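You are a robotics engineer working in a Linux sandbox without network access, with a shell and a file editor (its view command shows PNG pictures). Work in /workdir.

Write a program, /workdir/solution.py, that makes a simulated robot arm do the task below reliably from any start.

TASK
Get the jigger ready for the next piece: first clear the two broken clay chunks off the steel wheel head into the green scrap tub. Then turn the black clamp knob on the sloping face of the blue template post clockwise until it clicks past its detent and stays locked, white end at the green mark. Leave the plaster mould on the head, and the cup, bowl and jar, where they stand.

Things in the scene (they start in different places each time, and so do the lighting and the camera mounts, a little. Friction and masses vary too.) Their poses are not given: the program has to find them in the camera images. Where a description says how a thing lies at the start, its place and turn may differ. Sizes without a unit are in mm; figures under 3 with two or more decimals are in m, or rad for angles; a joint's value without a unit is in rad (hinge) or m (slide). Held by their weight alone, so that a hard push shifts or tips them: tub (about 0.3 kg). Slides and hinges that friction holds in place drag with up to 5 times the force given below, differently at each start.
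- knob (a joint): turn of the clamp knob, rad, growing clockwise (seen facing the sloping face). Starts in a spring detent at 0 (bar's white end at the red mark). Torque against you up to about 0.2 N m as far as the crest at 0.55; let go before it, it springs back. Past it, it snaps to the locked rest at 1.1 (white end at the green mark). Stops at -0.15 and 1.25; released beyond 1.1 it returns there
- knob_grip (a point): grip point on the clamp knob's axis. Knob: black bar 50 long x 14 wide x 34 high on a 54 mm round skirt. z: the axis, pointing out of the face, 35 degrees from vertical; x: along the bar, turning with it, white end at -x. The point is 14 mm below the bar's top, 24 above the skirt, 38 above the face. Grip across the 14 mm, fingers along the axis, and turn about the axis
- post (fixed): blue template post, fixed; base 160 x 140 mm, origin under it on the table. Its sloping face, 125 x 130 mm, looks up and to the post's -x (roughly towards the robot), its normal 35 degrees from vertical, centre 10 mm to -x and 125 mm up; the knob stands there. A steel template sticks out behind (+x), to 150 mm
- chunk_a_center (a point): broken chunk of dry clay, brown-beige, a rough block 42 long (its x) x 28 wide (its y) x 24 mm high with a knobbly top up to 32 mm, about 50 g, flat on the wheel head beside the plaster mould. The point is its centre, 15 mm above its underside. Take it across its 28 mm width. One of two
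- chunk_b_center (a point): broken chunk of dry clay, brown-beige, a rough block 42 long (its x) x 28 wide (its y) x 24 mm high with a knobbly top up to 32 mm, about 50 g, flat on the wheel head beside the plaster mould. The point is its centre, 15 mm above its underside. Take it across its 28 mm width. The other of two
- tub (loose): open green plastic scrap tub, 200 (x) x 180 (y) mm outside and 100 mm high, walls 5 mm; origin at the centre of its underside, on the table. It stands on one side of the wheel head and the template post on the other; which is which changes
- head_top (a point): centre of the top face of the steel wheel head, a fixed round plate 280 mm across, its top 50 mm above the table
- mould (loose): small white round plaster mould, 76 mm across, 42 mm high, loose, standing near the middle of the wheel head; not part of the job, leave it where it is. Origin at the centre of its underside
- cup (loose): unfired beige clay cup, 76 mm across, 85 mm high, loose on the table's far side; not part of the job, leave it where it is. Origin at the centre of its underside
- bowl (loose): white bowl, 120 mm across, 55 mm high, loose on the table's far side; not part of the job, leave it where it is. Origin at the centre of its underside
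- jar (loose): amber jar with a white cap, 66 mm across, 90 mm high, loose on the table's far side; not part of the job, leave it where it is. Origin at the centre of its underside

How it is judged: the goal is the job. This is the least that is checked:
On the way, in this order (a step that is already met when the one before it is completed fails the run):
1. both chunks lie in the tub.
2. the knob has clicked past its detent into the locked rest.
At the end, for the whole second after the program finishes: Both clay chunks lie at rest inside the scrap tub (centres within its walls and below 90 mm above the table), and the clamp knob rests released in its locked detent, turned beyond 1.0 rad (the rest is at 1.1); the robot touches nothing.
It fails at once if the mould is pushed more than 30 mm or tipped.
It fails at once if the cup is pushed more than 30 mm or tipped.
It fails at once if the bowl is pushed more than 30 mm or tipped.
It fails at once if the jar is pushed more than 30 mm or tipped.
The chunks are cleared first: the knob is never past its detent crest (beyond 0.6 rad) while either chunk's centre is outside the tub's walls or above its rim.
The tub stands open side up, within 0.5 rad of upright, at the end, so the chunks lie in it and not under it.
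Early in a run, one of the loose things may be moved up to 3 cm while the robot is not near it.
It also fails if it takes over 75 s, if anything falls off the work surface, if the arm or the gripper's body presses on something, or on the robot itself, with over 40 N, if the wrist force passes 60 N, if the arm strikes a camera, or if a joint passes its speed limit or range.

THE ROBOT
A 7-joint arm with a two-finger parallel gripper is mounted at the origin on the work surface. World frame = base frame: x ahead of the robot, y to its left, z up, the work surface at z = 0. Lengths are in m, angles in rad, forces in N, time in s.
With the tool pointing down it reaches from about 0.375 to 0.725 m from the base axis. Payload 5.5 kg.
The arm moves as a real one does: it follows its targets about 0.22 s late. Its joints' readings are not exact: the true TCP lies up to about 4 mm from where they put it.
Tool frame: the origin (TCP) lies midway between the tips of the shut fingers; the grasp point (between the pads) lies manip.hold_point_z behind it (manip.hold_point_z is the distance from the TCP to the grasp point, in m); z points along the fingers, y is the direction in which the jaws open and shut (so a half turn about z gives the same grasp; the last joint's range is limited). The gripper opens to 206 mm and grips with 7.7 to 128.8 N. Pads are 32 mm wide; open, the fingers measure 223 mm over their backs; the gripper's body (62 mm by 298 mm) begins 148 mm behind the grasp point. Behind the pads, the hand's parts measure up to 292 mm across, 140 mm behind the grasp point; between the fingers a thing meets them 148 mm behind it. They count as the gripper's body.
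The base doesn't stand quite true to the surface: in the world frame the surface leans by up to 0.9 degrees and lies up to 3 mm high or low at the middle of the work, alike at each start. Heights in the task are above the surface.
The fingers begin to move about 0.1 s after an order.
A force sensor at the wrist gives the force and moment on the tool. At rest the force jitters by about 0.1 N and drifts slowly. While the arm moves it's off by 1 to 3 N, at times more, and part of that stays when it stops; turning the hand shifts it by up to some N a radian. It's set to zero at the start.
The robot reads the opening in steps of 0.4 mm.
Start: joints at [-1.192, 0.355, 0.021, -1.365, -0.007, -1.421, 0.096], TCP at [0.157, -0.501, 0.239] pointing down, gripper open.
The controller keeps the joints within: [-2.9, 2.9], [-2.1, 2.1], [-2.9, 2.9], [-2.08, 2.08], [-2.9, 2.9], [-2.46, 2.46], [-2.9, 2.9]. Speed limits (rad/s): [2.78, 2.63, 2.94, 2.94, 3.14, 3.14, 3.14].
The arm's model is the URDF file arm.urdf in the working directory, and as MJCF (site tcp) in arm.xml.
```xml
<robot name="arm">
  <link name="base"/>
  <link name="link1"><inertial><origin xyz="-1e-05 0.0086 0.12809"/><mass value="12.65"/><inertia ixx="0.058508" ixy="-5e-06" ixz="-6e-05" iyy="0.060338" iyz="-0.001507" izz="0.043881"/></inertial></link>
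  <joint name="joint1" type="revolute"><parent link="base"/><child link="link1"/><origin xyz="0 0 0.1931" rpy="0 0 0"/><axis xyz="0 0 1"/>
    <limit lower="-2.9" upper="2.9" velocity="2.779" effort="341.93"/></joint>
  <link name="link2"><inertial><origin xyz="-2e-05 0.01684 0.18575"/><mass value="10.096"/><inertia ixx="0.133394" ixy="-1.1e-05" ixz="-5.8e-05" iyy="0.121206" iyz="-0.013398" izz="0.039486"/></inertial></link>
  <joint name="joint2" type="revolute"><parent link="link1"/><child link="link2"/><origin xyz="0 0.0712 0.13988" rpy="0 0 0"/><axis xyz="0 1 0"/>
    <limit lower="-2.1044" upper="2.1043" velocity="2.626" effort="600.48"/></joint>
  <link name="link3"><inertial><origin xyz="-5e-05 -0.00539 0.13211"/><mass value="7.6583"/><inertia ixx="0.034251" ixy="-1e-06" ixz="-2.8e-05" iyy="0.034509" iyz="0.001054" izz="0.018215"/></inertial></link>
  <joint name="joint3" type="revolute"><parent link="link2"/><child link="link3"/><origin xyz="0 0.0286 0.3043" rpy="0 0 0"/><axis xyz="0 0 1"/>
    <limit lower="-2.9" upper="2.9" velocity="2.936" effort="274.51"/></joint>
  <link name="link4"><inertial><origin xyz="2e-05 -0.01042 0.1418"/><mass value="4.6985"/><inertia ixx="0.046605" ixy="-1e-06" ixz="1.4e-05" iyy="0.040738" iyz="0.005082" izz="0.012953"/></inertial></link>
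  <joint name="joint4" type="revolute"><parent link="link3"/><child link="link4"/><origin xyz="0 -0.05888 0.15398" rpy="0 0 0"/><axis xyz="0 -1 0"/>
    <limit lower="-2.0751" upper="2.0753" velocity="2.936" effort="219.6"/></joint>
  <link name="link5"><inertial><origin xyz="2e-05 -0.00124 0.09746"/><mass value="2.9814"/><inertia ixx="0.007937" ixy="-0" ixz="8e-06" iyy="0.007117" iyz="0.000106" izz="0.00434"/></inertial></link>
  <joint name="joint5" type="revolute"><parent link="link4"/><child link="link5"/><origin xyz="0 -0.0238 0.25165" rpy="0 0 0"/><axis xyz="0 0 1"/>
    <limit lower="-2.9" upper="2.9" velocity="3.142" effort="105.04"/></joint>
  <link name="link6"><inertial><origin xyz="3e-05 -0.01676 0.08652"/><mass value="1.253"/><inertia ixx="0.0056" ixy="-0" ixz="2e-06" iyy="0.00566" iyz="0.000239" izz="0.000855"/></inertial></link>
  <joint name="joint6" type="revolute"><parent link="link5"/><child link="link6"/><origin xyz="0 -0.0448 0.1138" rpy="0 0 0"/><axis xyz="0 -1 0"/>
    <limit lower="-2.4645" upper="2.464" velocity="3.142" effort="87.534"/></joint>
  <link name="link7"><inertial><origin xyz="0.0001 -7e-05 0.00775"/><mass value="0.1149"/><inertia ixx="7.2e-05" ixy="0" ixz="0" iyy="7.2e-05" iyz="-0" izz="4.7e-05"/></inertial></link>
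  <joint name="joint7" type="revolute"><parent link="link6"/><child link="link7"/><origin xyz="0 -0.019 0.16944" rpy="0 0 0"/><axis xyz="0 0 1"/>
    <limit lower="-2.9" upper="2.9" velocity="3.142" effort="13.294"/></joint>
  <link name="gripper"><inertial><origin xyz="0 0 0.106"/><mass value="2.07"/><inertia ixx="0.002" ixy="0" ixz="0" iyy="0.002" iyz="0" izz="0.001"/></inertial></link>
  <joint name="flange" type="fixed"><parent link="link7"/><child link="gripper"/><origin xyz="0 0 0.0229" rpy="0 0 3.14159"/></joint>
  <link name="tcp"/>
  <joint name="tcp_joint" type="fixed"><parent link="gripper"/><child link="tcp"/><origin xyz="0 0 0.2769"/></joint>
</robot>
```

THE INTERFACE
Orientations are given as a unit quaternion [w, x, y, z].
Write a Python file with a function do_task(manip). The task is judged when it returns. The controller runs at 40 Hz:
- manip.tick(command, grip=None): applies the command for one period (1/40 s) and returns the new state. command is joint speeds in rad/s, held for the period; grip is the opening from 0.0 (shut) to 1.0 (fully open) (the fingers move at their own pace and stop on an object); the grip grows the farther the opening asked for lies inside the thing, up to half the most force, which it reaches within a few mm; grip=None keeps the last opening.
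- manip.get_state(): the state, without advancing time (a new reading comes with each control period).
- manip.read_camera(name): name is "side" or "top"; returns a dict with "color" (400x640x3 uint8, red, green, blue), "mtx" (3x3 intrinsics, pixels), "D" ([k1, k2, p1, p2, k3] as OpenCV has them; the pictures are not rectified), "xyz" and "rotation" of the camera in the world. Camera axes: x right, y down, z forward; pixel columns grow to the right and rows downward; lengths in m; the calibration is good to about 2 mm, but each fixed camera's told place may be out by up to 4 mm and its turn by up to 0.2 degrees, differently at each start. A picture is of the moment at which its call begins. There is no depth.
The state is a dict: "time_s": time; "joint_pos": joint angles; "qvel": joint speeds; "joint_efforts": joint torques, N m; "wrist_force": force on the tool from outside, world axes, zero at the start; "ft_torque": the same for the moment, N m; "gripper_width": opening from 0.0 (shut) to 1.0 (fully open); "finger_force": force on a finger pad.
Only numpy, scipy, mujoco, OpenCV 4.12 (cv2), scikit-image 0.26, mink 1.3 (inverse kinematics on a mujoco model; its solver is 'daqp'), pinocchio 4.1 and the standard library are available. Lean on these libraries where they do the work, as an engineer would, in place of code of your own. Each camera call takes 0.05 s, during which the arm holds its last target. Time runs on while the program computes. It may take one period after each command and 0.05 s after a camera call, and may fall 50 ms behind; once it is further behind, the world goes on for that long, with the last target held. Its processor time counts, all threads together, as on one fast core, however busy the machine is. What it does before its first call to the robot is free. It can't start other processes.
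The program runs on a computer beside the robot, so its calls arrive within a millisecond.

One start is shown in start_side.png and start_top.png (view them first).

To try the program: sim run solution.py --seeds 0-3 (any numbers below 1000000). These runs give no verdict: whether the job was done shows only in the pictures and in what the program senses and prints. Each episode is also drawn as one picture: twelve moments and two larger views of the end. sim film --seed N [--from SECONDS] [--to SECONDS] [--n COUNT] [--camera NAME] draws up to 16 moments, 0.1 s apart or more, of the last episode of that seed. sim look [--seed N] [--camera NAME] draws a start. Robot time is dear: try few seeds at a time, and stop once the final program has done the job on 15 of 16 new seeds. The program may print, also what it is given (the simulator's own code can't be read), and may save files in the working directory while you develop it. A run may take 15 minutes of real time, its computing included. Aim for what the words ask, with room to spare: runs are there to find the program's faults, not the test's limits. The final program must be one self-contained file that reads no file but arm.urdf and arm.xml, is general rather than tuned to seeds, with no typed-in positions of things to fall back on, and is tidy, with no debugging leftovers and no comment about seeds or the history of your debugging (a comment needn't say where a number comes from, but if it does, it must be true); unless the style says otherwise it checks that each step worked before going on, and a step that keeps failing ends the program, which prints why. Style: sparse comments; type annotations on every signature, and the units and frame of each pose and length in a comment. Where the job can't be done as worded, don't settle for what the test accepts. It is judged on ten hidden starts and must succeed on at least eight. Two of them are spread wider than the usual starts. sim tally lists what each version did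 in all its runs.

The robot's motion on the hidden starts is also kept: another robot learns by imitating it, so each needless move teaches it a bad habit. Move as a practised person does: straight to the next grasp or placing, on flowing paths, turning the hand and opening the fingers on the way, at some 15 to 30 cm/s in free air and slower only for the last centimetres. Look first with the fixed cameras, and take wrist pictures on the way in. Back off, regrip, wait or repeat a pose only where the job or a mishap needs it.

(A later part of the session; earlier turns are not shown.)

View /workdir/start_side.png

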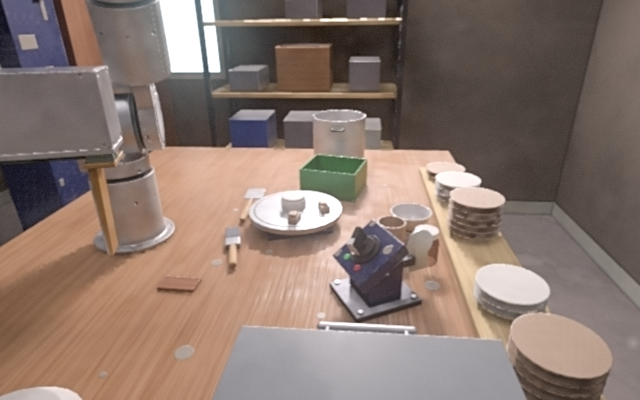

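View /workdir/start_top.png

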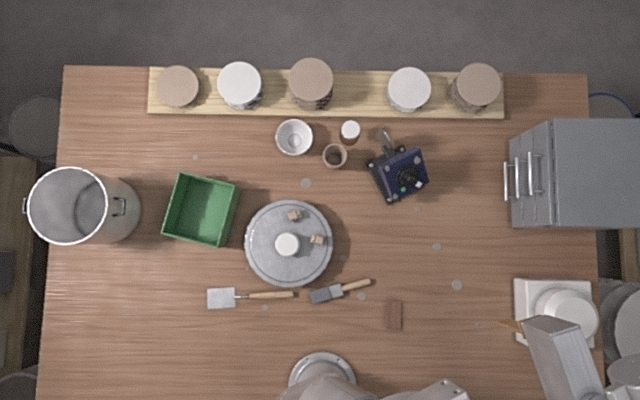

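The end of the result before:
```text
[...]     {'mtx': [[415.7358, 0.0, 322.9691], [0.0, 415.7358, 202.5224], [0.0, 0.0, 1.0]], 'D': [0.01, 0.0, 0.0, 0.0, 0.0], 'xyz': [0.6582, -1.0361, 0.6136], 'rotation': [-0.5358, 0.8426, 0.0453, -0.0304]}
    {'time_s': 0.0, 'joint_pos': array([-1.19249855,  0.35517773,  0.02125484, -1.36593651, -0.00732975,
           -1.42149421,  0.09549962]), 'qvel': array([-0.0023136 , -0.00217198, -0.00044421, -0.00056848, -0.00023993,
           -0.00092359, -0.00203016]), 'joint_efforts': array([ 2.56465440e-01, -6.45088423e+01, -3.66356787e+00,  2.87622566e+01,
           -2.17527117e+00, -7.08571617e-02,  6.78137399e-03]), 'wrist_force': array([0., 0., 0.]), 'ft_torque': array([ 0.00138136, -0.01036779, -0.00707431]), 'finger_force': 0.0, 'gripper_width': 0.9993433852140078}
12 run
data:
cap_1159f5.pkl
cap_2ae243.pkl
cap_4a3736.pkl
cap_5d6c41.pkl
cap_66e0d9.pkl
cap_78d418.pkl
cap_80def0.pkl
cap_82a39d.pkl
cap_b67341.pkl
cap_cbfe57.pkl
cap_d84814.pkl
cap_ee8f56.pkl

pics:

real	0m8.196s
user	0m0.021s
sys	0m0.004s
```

```bash
cd /workdir; cat > ren.py <<'E'
import re,sys,os
s=None
for l in open(sys.argv[1]):
    m=re.match(r'seed (\d+)',l)
    if m:s=m[1]
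    m=re.search(r'KEY (\w+)',l)
    if m: os.rename(f'data/cap_{m[1]}.pkl',f'data/s{s}.pkl')
E
python ren.py cap.log; cat > mont.py <<'E'
import pickle,cv2,numpy as np
for n,box in (('top',(130,90,490,330)),('side',(170,110,530,350))):
    ims=[]
    for s in range(12):
        d=pickle.load(open(f'data/s{s}.pkl','rb'))
        im=d[n][0]['color'][box[1]:box[3],box[0]:box[2],::-1]
        im=cv2.resize(im,None,fx=1.6,fy=1.6,interpolation=cv2.INTER_CUBIC);cv2.putText(im,str(s),(5,20),0,.7,(0,255,255),2);ims.append(im)
        if n=='top':print(np.std(d[n][0]['color'].astype(float)-d[n][1]['color'])/1.41)
    cv2.imwrite(f'm_{n}.png',np.vstack([np.hstack(ims[i:i+3]) for i in range(0,12,3)]))
E
python mont.py
```

View /workdir/m_top.png

View /workdir/m_side.png

```text
2.8869813904344546
3.0773884894271415
3.0669755488564046
2.9780094894122273
2.941898002242468
3.0367431366363347
3.2265199496429724
2.966440268508482
3.23668009085529
2.916057624147599
3.0674204523957496
2.9207803891542836
```

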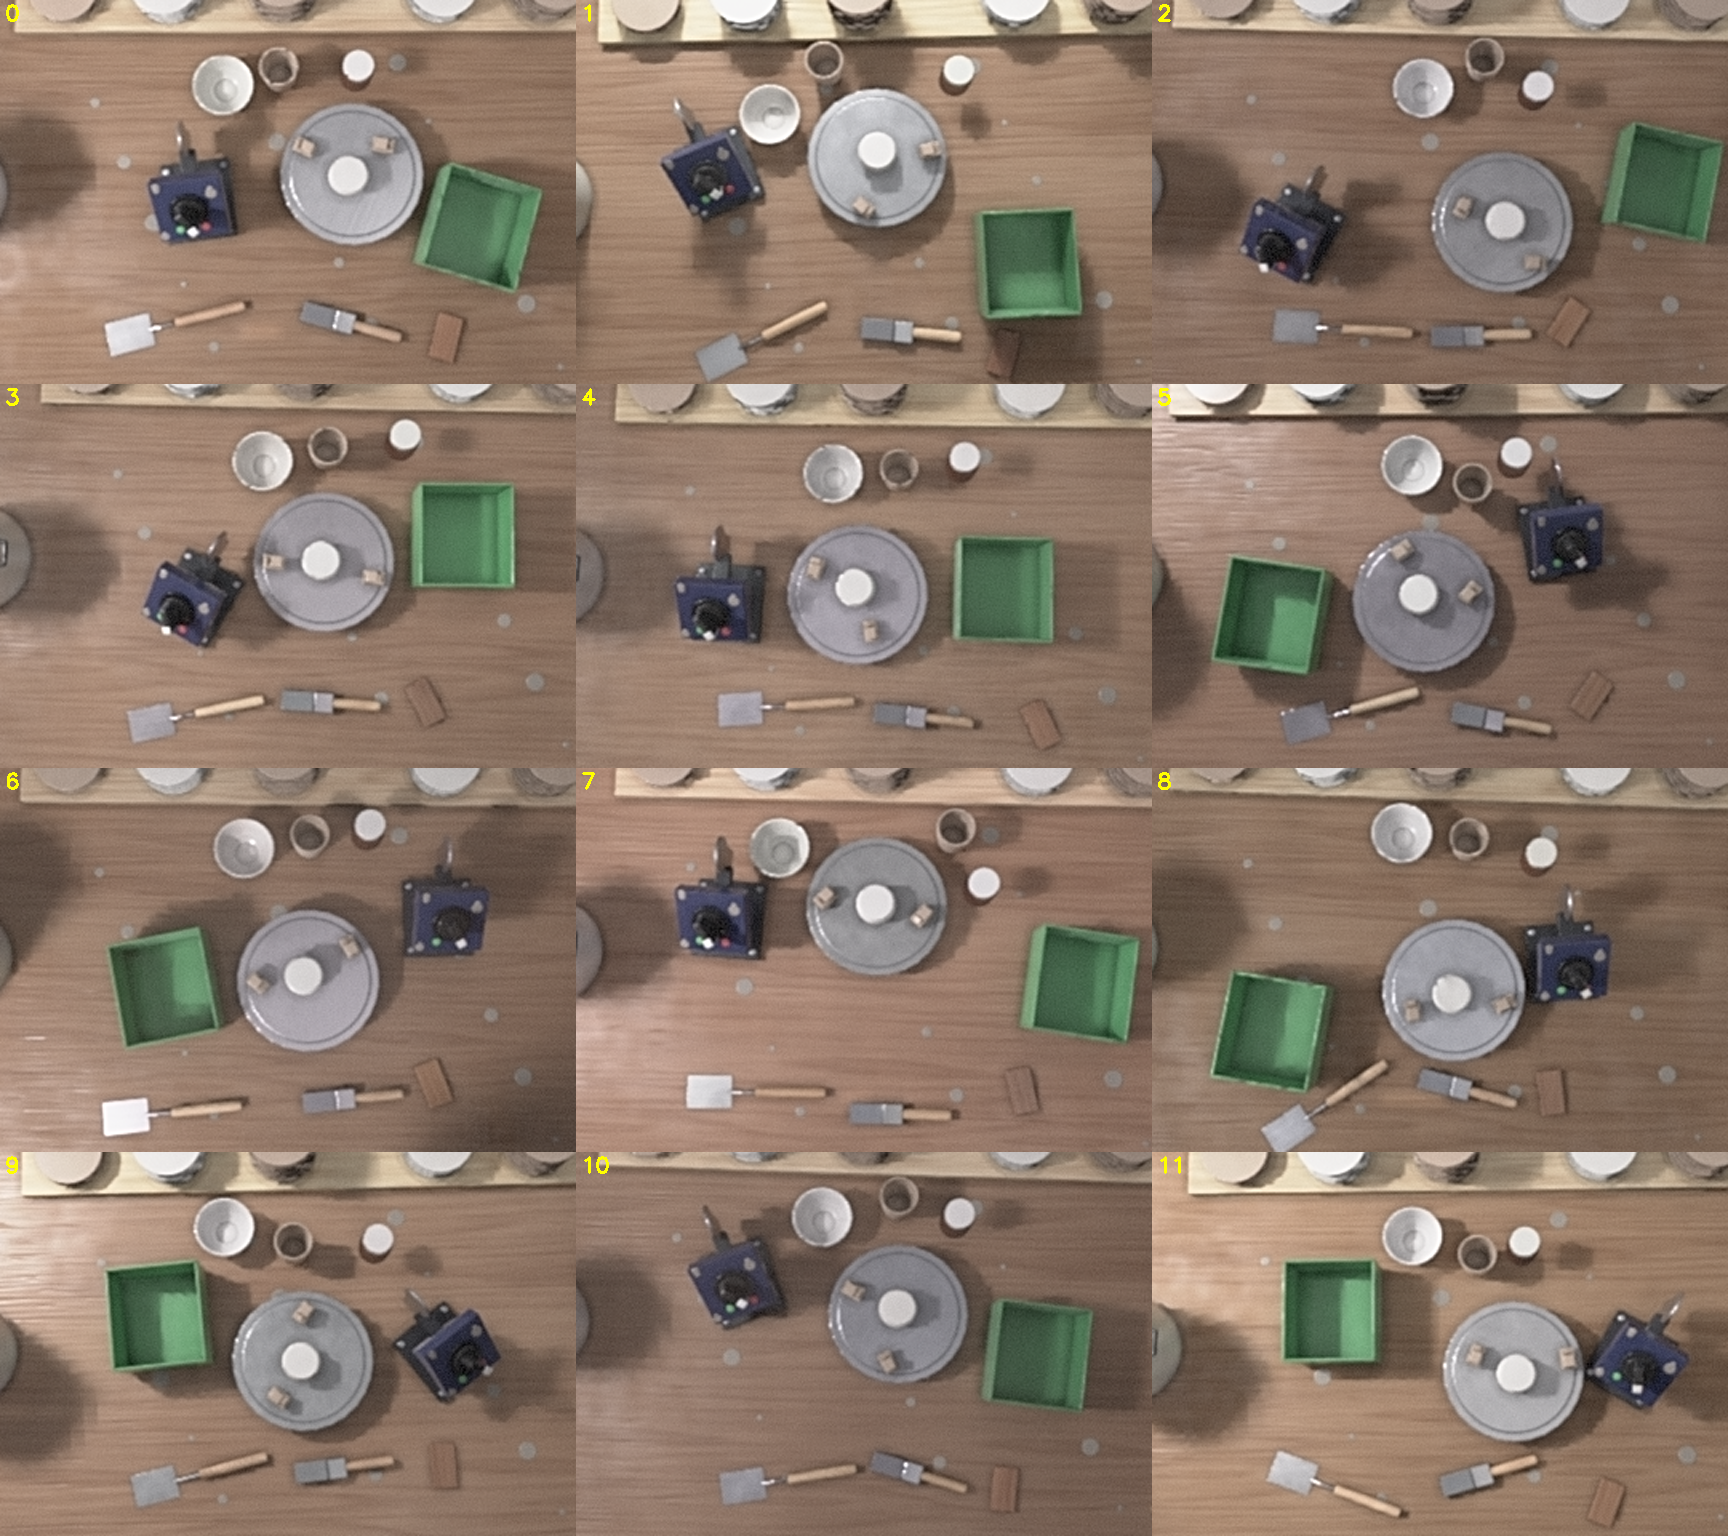

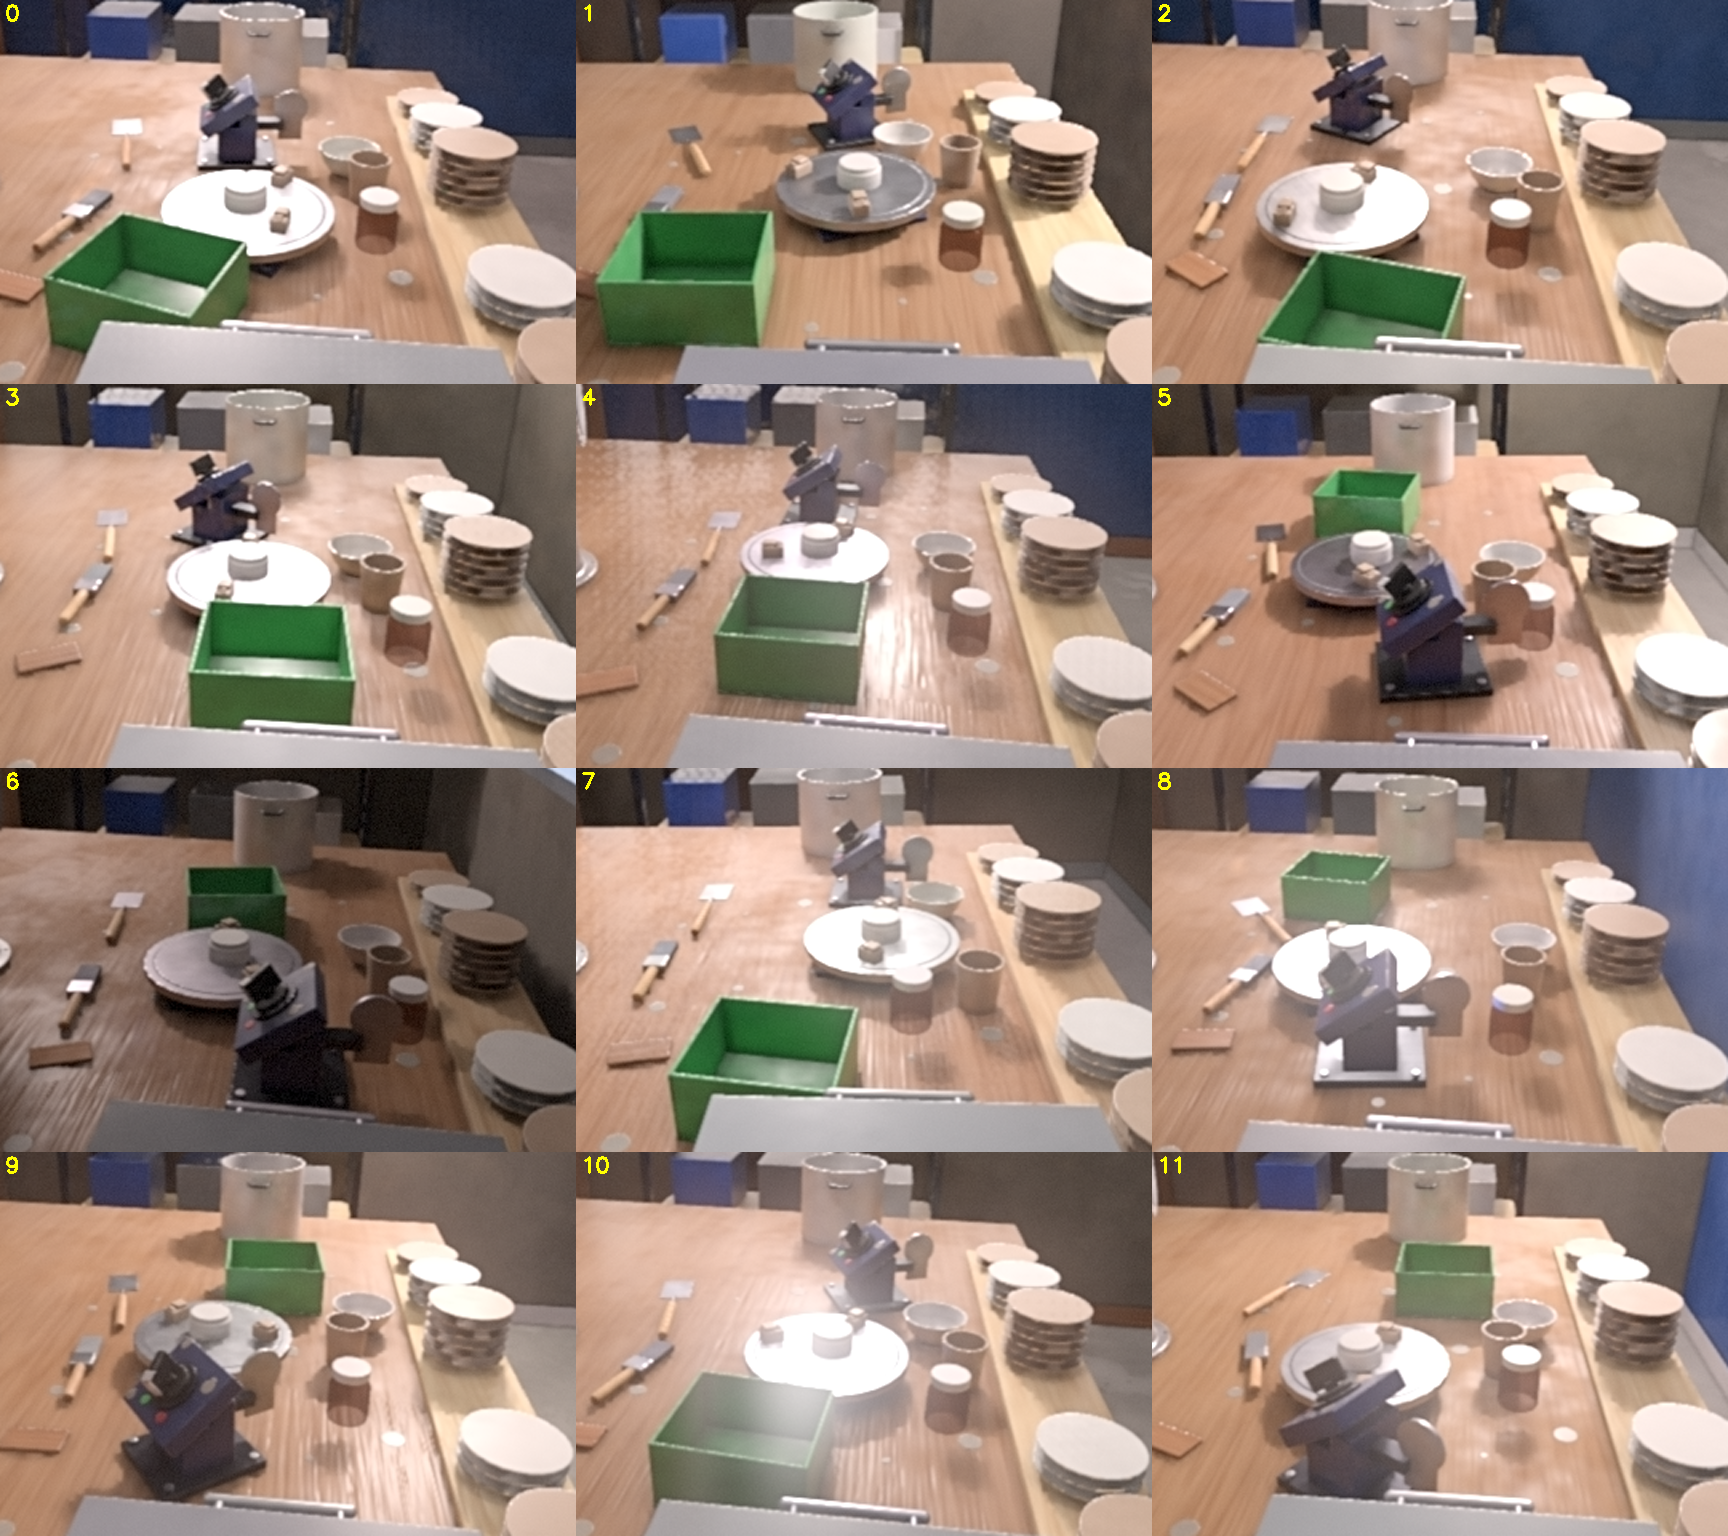

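```bash
cd /workdir; cat > zoom.py <<'E'
import pickle,cv2,numpy as np
from scipy.spatial.transform import Rotation as Ro
def proj(c,P):
    R=Ro.from_quat(c['rotation'],scalar_first=True).as_matrix();p=(P-c['xyz'])@R;x=p[...,:2]/p[...,2:];r=(x**2).sum(-1,keepdims=True)
    x=x*(1+c['D'][0]*r);K=np.array(c['mtx']);return x*K[0,0]+K[:2,2]
def back(c,uv,z):
    R=Ro.from_quat(c['rotation'],scalar_first=True).as_matrix();x=cv2.undistortPoints(np.array(uv,float).reshape(-1,1,2),np.array(c['mtx']),np.array(c['D'])).reshape(2)
    d=R@[*x,1];return c['xyz']+d*(z-c['xyz'][2])/d[2]
def ortho(c,im,ctr,h,n):
    g=np.linspace(h,-h,n);X,Y=np.meshgrid(g,g,indexing='ij');P=np.stack([X,Y,0*X],-1)+ctr
    return cv2.remap(im,proj(c,P).astype('f4'),None,cv2.INTER_CUBIC)
A=[];B=[]
for s in range(12):
    d=pickle.load(open(f'data/s{s}.pkl','rb'));c=d['top'][0];im=np.mean([x['color'] for x in d['top']],0).astype('f4')
    b=cv2.GaussianBlur(im,(0,0),1)
    m=((b[...,2]>1.3*b[...,0])&(b[...,2]>1.3*b[...,1])).astype('u1');m[:,520:]=0
    n,l,st,ce=cv2.connectedComponentsWithStats(m);i=1+st[1:,4].argmax();p=back(c,ce[i],.125)
    A.append(255*(np.clip(ortho(c,im,p,.11,440),0,255)/255)**.6)
    m=((b[...,2]>.95*b[...,0])&(b[...,0]>90)).astype('u1');m[:,480:]=0;m[:,:160]=0;m[:100]=0;m[330:]=0
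    n,l,st,ce=cv2.connectedComponentsWithStats(m);i=1+st[1:,4].argmax();q=back(c,ce[i],.07)
    B.append(ortho(c,im,q,.15,440));print(s,p.round(3),q.round(3))
for n,ims in(('post',A),('head',B)):
    cv2.imwrite(f'm_{n}.png',np.vstack([np.hstack(ims[i:i+4]) for i in range(0,12,4)])[...,::-1])
E
python zoom.py
```

View /workdir/m_post.png

View /workdir/m_head.png

```text
0 [0.528 0.222 0.125] [ 0.577 -0.085  0.07 ]
1 [0.589 0.377 0.125] [0.616 0.031 0.07 ]
2 [0.474 0.341 0.125] [ 0.493 -0.083  0.07 ]
3 [0.489 0.27  0.125] [ 0.555 -0.002  0.07 ]
4 [0.503 0.355 0.125] [0.513 0.071 0.07 ]
5 [ 0.616 -0.178  0.125] [0.484 0.079 0.07 ]
6 [ 0.631 -0.224  0.125] [ 0.509 -0.     0.07 ]
7 [0.612 0.343 0.125] [0.647 0.043 0.07 ]
8 [1.125 0.074 0.125] [0.486 0.006 0.07 ]
9 [ 0.533 -0.257  0.125] [0.519 0.02  0.07 ]
10 [0.623 0.337 0.125] [ 0.584 -0.033  0.07 ]
11 [1.187 0.284 0.125] [ 0.488 -0.081  0.07 ]
[ WARN:0@0.454] global loadsave.cpp:1063 imwrite_ Unsupported depth image for selected encoder is fallbacked to CV_8U.
```

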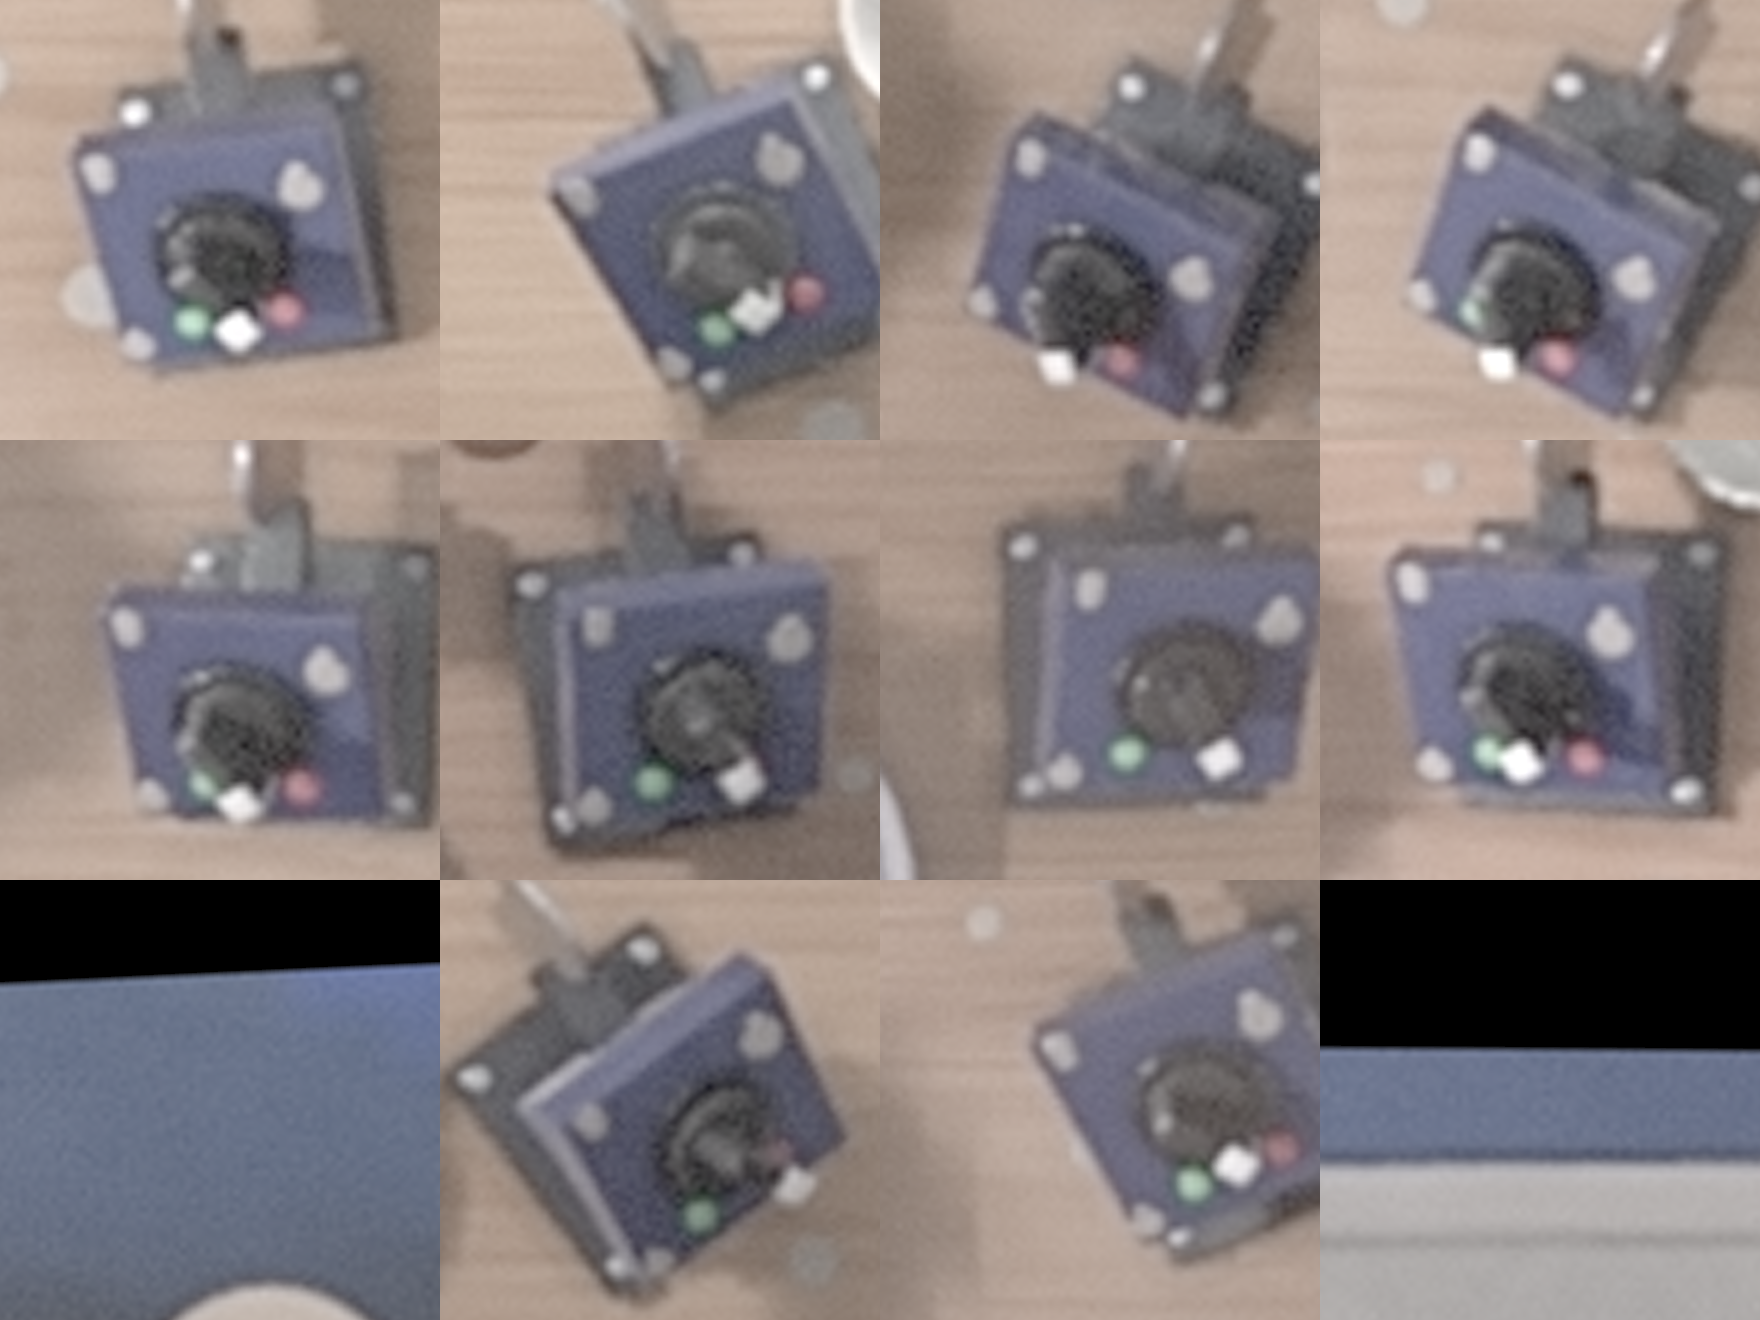

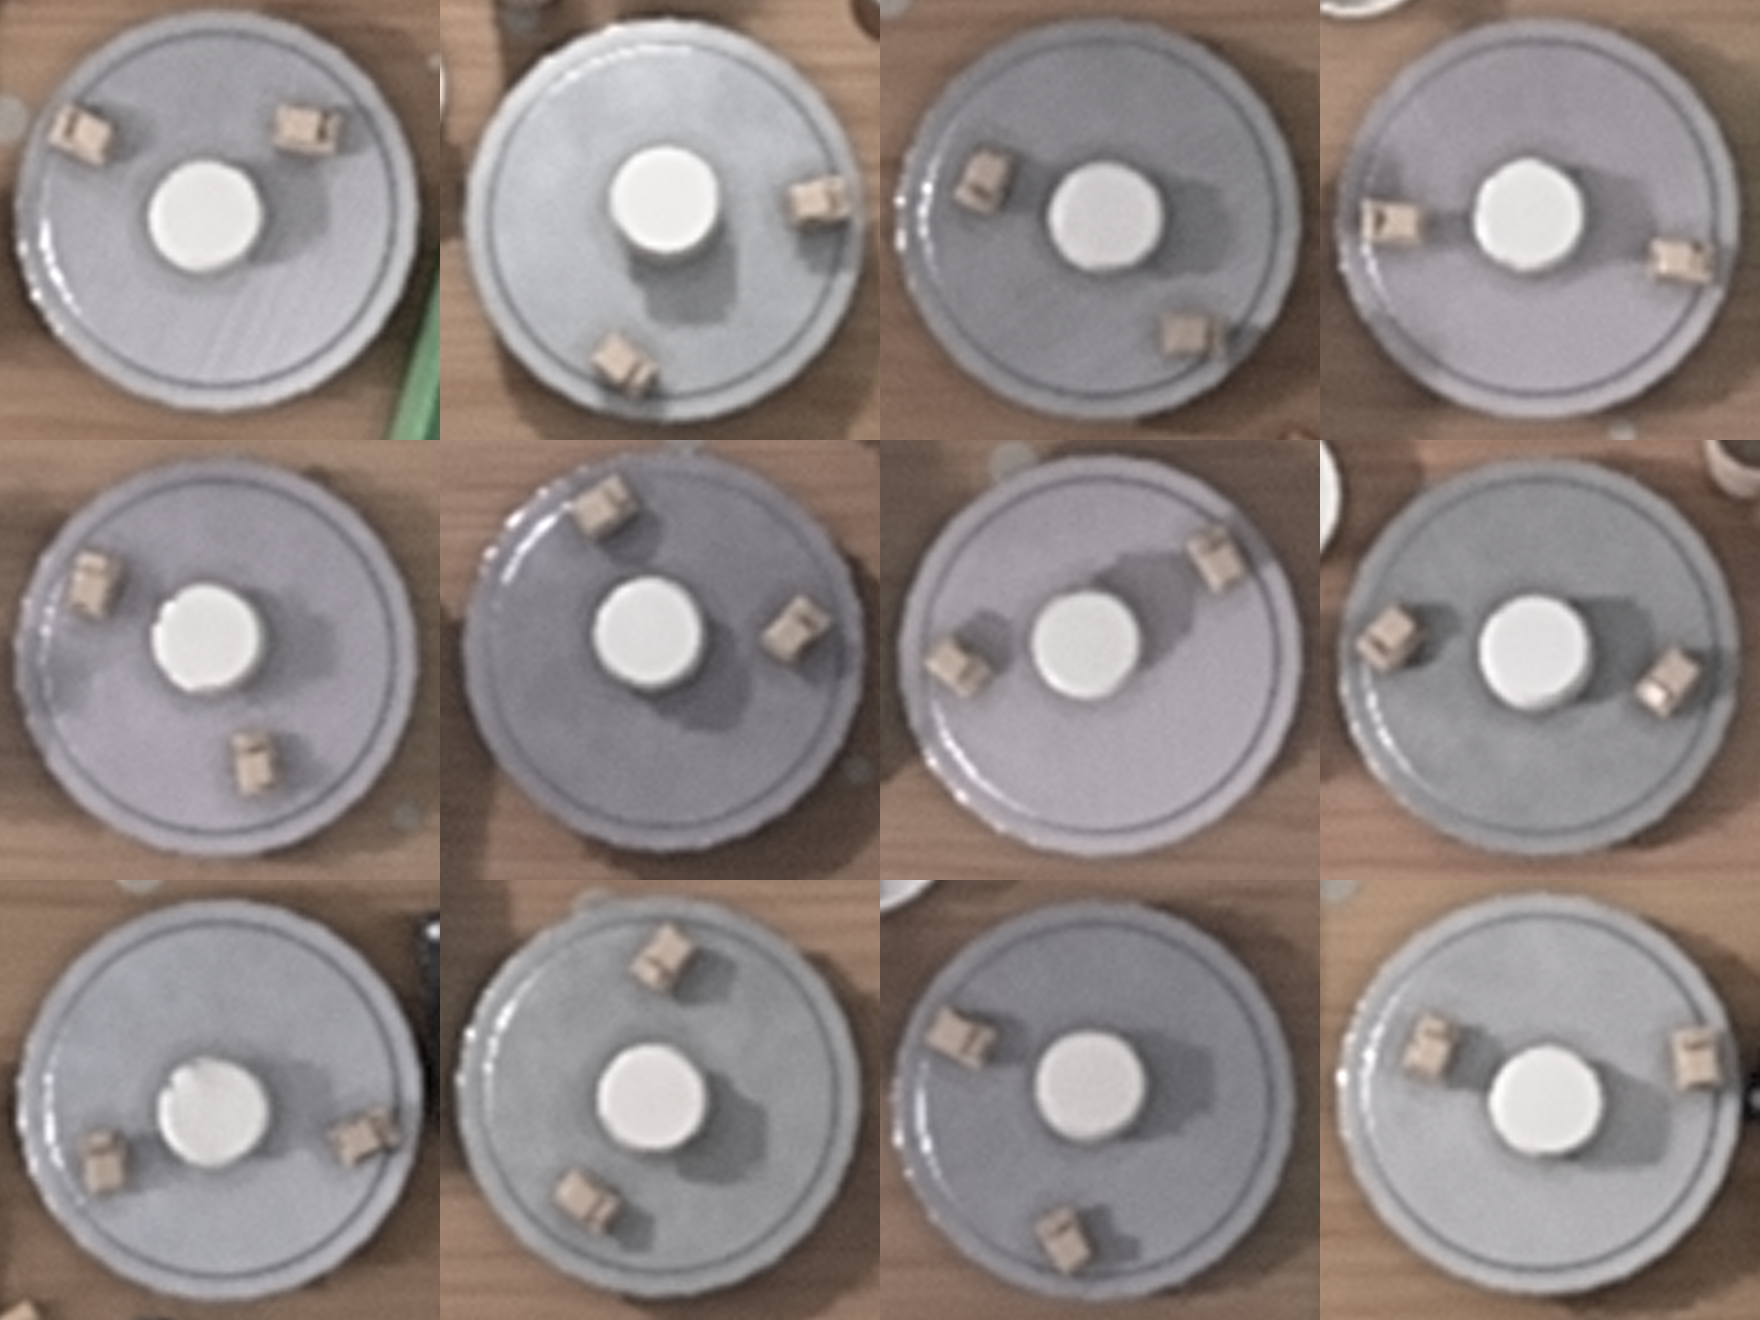

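```bash
cd /workdir; sim look --seed 9; sim look --seed 9 --camera x; cat > idle.py <<'E'
import numpy as np, cv2, pickle, hashlib
def do_task(manip):
    d={'state':manip.get_state()}
    for n in ('top','side'):
        d[n]=[manip.read_camera(n) for _ in range(3)]
    key=hashlib.md5(np.asarray(d['top'][0]['xyz']).tobytes()).hexdigest()[:6]
    print('KEY',key)
    f=lambda c:cv2.GaussianBlur(c['color'].astype('f4'),(0,0),1.5)
    a=f(d['top'][0])
    while manip.get_state()['time_s']<7:
        for _ in range(18): s=manip.tick(np.zeros(7))
        c=manip.read_camera('top');b=f(c);m=np.abs(a-b).max(-1)>20;a=b
        if m.sum()>5: print(round(s['time_s'],2),m.sum(),np.argwhere(m).mean(0))
    d['late']=c
    pickle.dump(d,open(f'data/cap_{key}.pkl','wb'))
E
sim run idle.py --seeds 12-17 | tee cap.log | grep -v peaks; python ren.py cap.log
cat > reach.py <<'E'
import mujoco,numpy as np
from scipy.optimize import least_squares
from scipy.spatial.transform import Rotation as Ro
m=mujoco.MjModel.from_xml_path('arm.xml');d=mujoco.MjData(m)
def fk(q):
    d.qpos[:]=q;mujoco.mj_kinematics(m,d);return d.site_xpos[0].copy(),d.site_xmat[0].reshape(3,3).copy()
q0=np.array([-1.192, 0.355, 0.021, -1.365, -0.007, -1.421, 0.096]);print(fk(q0))
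L=m.jnt_range[:,1]-.05
for x,y,yaw in[(.528,.222,.1),(.589,.35,.45),(.47,.341,-.42),(.48,.27,-.45),(.616,-.19,.1),(.52,-.28,.6),(.5,-.26,-.5)]:
  for tilt in (0,.15,.3):
    F=Ro.from_euler('ZY',[yaw,-np.radians(35)]).as_matrix();p=np.array([x,y,.125])+F[:,2]*.027
    R=F@Ro.from_euler('y',tilt).as_matrix()@np.diag([1,-1,-1.])
    out=[]
    for s3 in(-1.,1.):
        qi=q0.copy();qi[0]=np.arctan2(y,x);ref=qi.copy();qi[2]=s3;qi[0]-=s3
        def r(q):
            a,b=fk(q);return np.r_[a-p,.3*np.cross(b[:,2],R[:,2]),1e-3*(q-ref)]
        s=least_squares(r,qi,bounds=(-L,L));print((x,y,yaw),tilt,np.linalg.norm(s.fun[:6]).round(4),s.x.round(2))
E
python reach.py
```

```text
picture: /workdir/pics/look_1.png
seed 12: ran (8.6 s)
  printed:
    KEY 6652aa
seed 13: ran (8.6 s)
  printed:
    KEY c8d1b1
seed 14: ran (8.6 s)
  printed:
    KEY 123d25
seed 15: ran (8.6 s)
  printed:
    KEY 2a1212
seed 16: ran (8.6 s)
  printed:
    KEY f084af
seed 17: ran (8.6 s)
  printed:
    KEY 962d17
seed 12 drawn, picture: /workdir/pics/film_18_12.png
seed 13 drawn, picture: /workdir/pics/film_18_13.png
seed 14 drawn, picture: /workdir/pics/film_18_14.png
seed 15 drawn, picture: /workdir/pics/film_18_15.png
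seed 16 drawn, picture: /workdir/pics/film_18_16.png
seed 17 drawn, picture: /workdir/pics/film_18_17.png
6 run
(array([ 0.15753679, -0.50113788,  0.23852029]), array([[ 2.98890343e-01, -9.54287270e-01,  6.06997912e-04],
       [-9.54287256e-01, -2.98890637e-01, -4.69361757e-04],
       [ 6.29331942e-04, -4.38962676e-04, -9.99999706e-01]]))
(0.528, 0.222, 0.1) 0 0.0 [ 1.56  0.59 -1.   -2.02  0.43 -0.28  0.1 ]
(0.528, 0.222, 0.1) 0 0.0 [ 1.56  0.59 -1.   -2.02  0.43 -0.28  0.1 ]
(0.528, 0.222, 0.1) 0.15 0.0 [ 1.07  0.28 -0.43 -2.03 -0.28 -0.49  0.1 ]
(0.528, 0.222, 0.1) 0.15 0.0 [ 1.07  0.28 -0.43 -2.03 -0.28 -0.49  0.1 ]
(0.528, 0.222, 0.1) 0.3 0.0 [ 0.64  0.24 -0.03 -1.9  -0.21 -0.74  0.1 ]
(0.528, 0.222, 0.1) 0.3 0.0 [ 0.64  0.24 -0.03 -1.9  -0.21 -0.74  0.1 ]
(0.589, 0.35, 0.45) 0 0.0 [ 1.    0.39 -0.36 -1.95 -0.05 -0.23  0.1 ]
(0.589, 0.35, 0.45) 0 0.0 [ 1.    0.39 -0.36 -1.95 -0.05 -0.23  0.1 ]
(0.589, 0.35, 0.45) 0.15 0.0 [ 0.76  0.37 -0.1  -1.8  -0.12 -0.53  0.1 ]
(0.589, 0.35, 0.45) 0.15 0.0 [ 0.76  0.37 -0.1  -1.8  -0.12 -0.53  0.1 ]
(0.589, 0.35, 0.45) 0.3 0.0 [ 0.66  0.44 -0.01 -1.58 -0.07 -0.82  0.1 ]
(0.589, 0.35, 0.45) 0.3 0.0 [ 0.66  0.44 -0.01 -1.58 -0.07 -0.82  0.1 ]
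(0.47, 0.341, -0.42) 0 0.0 [ 1.13  0.43  0.1  -1.87 -0.78 -1.04  0.1 ]
(0.47, 0.341, -0.42) 0 0.0 [ 1.13  0.43  0.1  -1.87 -0.78 -1.04  0.1 ]
(0.47, 0.341, -0.42) 0.15 0.0 [ 1.05  0.41  0.06 -1.78 -0.58 -1.01  0.1 ]
(0.47, 0.341, -0.42) 0.15 0.0 [ 1.05  0.41  0.06 -1.78 -0.58 -1.01  0.1 ]
(0.47, 0.341, -0.42) 0.3 0.0 [ 0.94  0.41  0.05 -1.67 -0.38 -1.04  0.1 ]
(0.47, 0.341, -0.42) 0.3 0.0 [ 0.94  0.41  0.05 -1.67 -0.38 -1.04  0.1 ]
(0.48, 0.27, -0.45) 0 0.0 [ 1.04  0.35  0.09 -2.02 -0.82 -0.96  0.1 ]
(0.48, 0.27, -0.45) 0 0.0 [ 1.05  0.35  0.09 -2.02 -0.81 -0.96  0.1 ]
(0.48, 0.27, -0.45) 0.15 0.0 [ 0.94  0.32  0.08 -1.92 -0.61 -0.94  0.1 ]
(0.48, 0.27, -0.45) 0.15 0.0 [ 0.94  0.32  0.08 -1.92 -0.61 -0.94  0.1 ]
(0.48, 0.27, -0.45) 0.3 0.0 [ 0.84  0.33  0.05 -1.79 -0.38 -0.98  0.1 ]
(0.48, 0.27, -0.45) 0.3 0.0 [ 0.84  0.33  0.05 -1.79 -0.38 -0.98  0.1 ]
(0.616, -0.19, 0.1) 0 0.0 [-0.43  0.29 -0.09 -1.89  0.73 -0.56  0.1 ]
(0.616, -0.19, 0.1) 0 0.0 [-0.43  0.29 -0.09 -1.89  0.73 -0.56  0.1 ]
(0.616, -0.19, 0.1) 0.15 0.0 [-0.35  0.32 -0.06 -1.77  0.39 -0.68  0.1 ]
(0.616, -0.19, 0.1) 0.15 0.0 [-0.35  0.32 -0.06 -1.77  0.39 -0.68  0.1 ]
(0.616, -0.19, 0.1) 0.3 0.0 [-0.32  0.39 -0.02 -1.61  0.18 -0.86  0.1 ]
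(0.616, -0.19, 0.1) 0.3 0.0 [-0.32  0.39 -0.02 -1.61  0.18 -0.86  0.1 ]
(0.52, -0.28, 0.6) 0 0.0 [-0.92  0.5  -0.02 -1.55  0.69 -1.17  0.1 ]
(0.52, -0.28, 0.6) 0 0.0 [-0.92  0.5  -0.02 -1.55  0.69 -1.17  0.1 ]
(0.52, -0.28, 0.6) 0.15 0.0 [-0.8   0.46 -0.02 -1.52  0.51 -1.13  0.1 ]
(0.52, -0.28, 0.6) 0.15 0.0 [-0.8   0.46 -0.02 -1.52  0.51 -1.13  0.1 ]
(0.52, -0.28, 0.6) 0.3 0.0 [-0.68  0.45  0.   -1.48  0.33 -1.13  0.1 ]
(0.52, -0.28, 0.6) 0.3 0.0 [-0.68  0.45  0.   -1.48  0.33 -1.13  0.1 ]
(0.5, -0.26, -0.5) 0 0.0 [ 0.46  0.44 -0.99 -2.03  0.93 -0.36  0.1 ]
(0.5, -0.26, -0.5) 0 0.0 [ 0.46  0.44 -0.99 -2.03  0.93 -0.36  0.1 ]
(0.5, -0.26, -0.5) 0.15 0.0 [ 0.07  0.23 -0.44 -2.03  0.06 -0.45  0.1 ]
(0.5, -0.26, -0.5) 0.15 0.0 [ 0.07  0.23 -0.44 -2.03  0.06 -0.45  0.1 ]
(0.5, -0.26, -0.5) 0.3 0.0 [-0.31  0.21 -0.06 -1.91 -0.05 -0.71  0.1 ]
(0.5, -0.26, -0.5) 0.3 0.0 [-0.31  0.21 -0.06 -1.91 -0.05 -0.71  0.1 ]
refused: cameras: side, top
```

View /workdir/pics/look_1.png

View /workdir/pics/film_18_12.png

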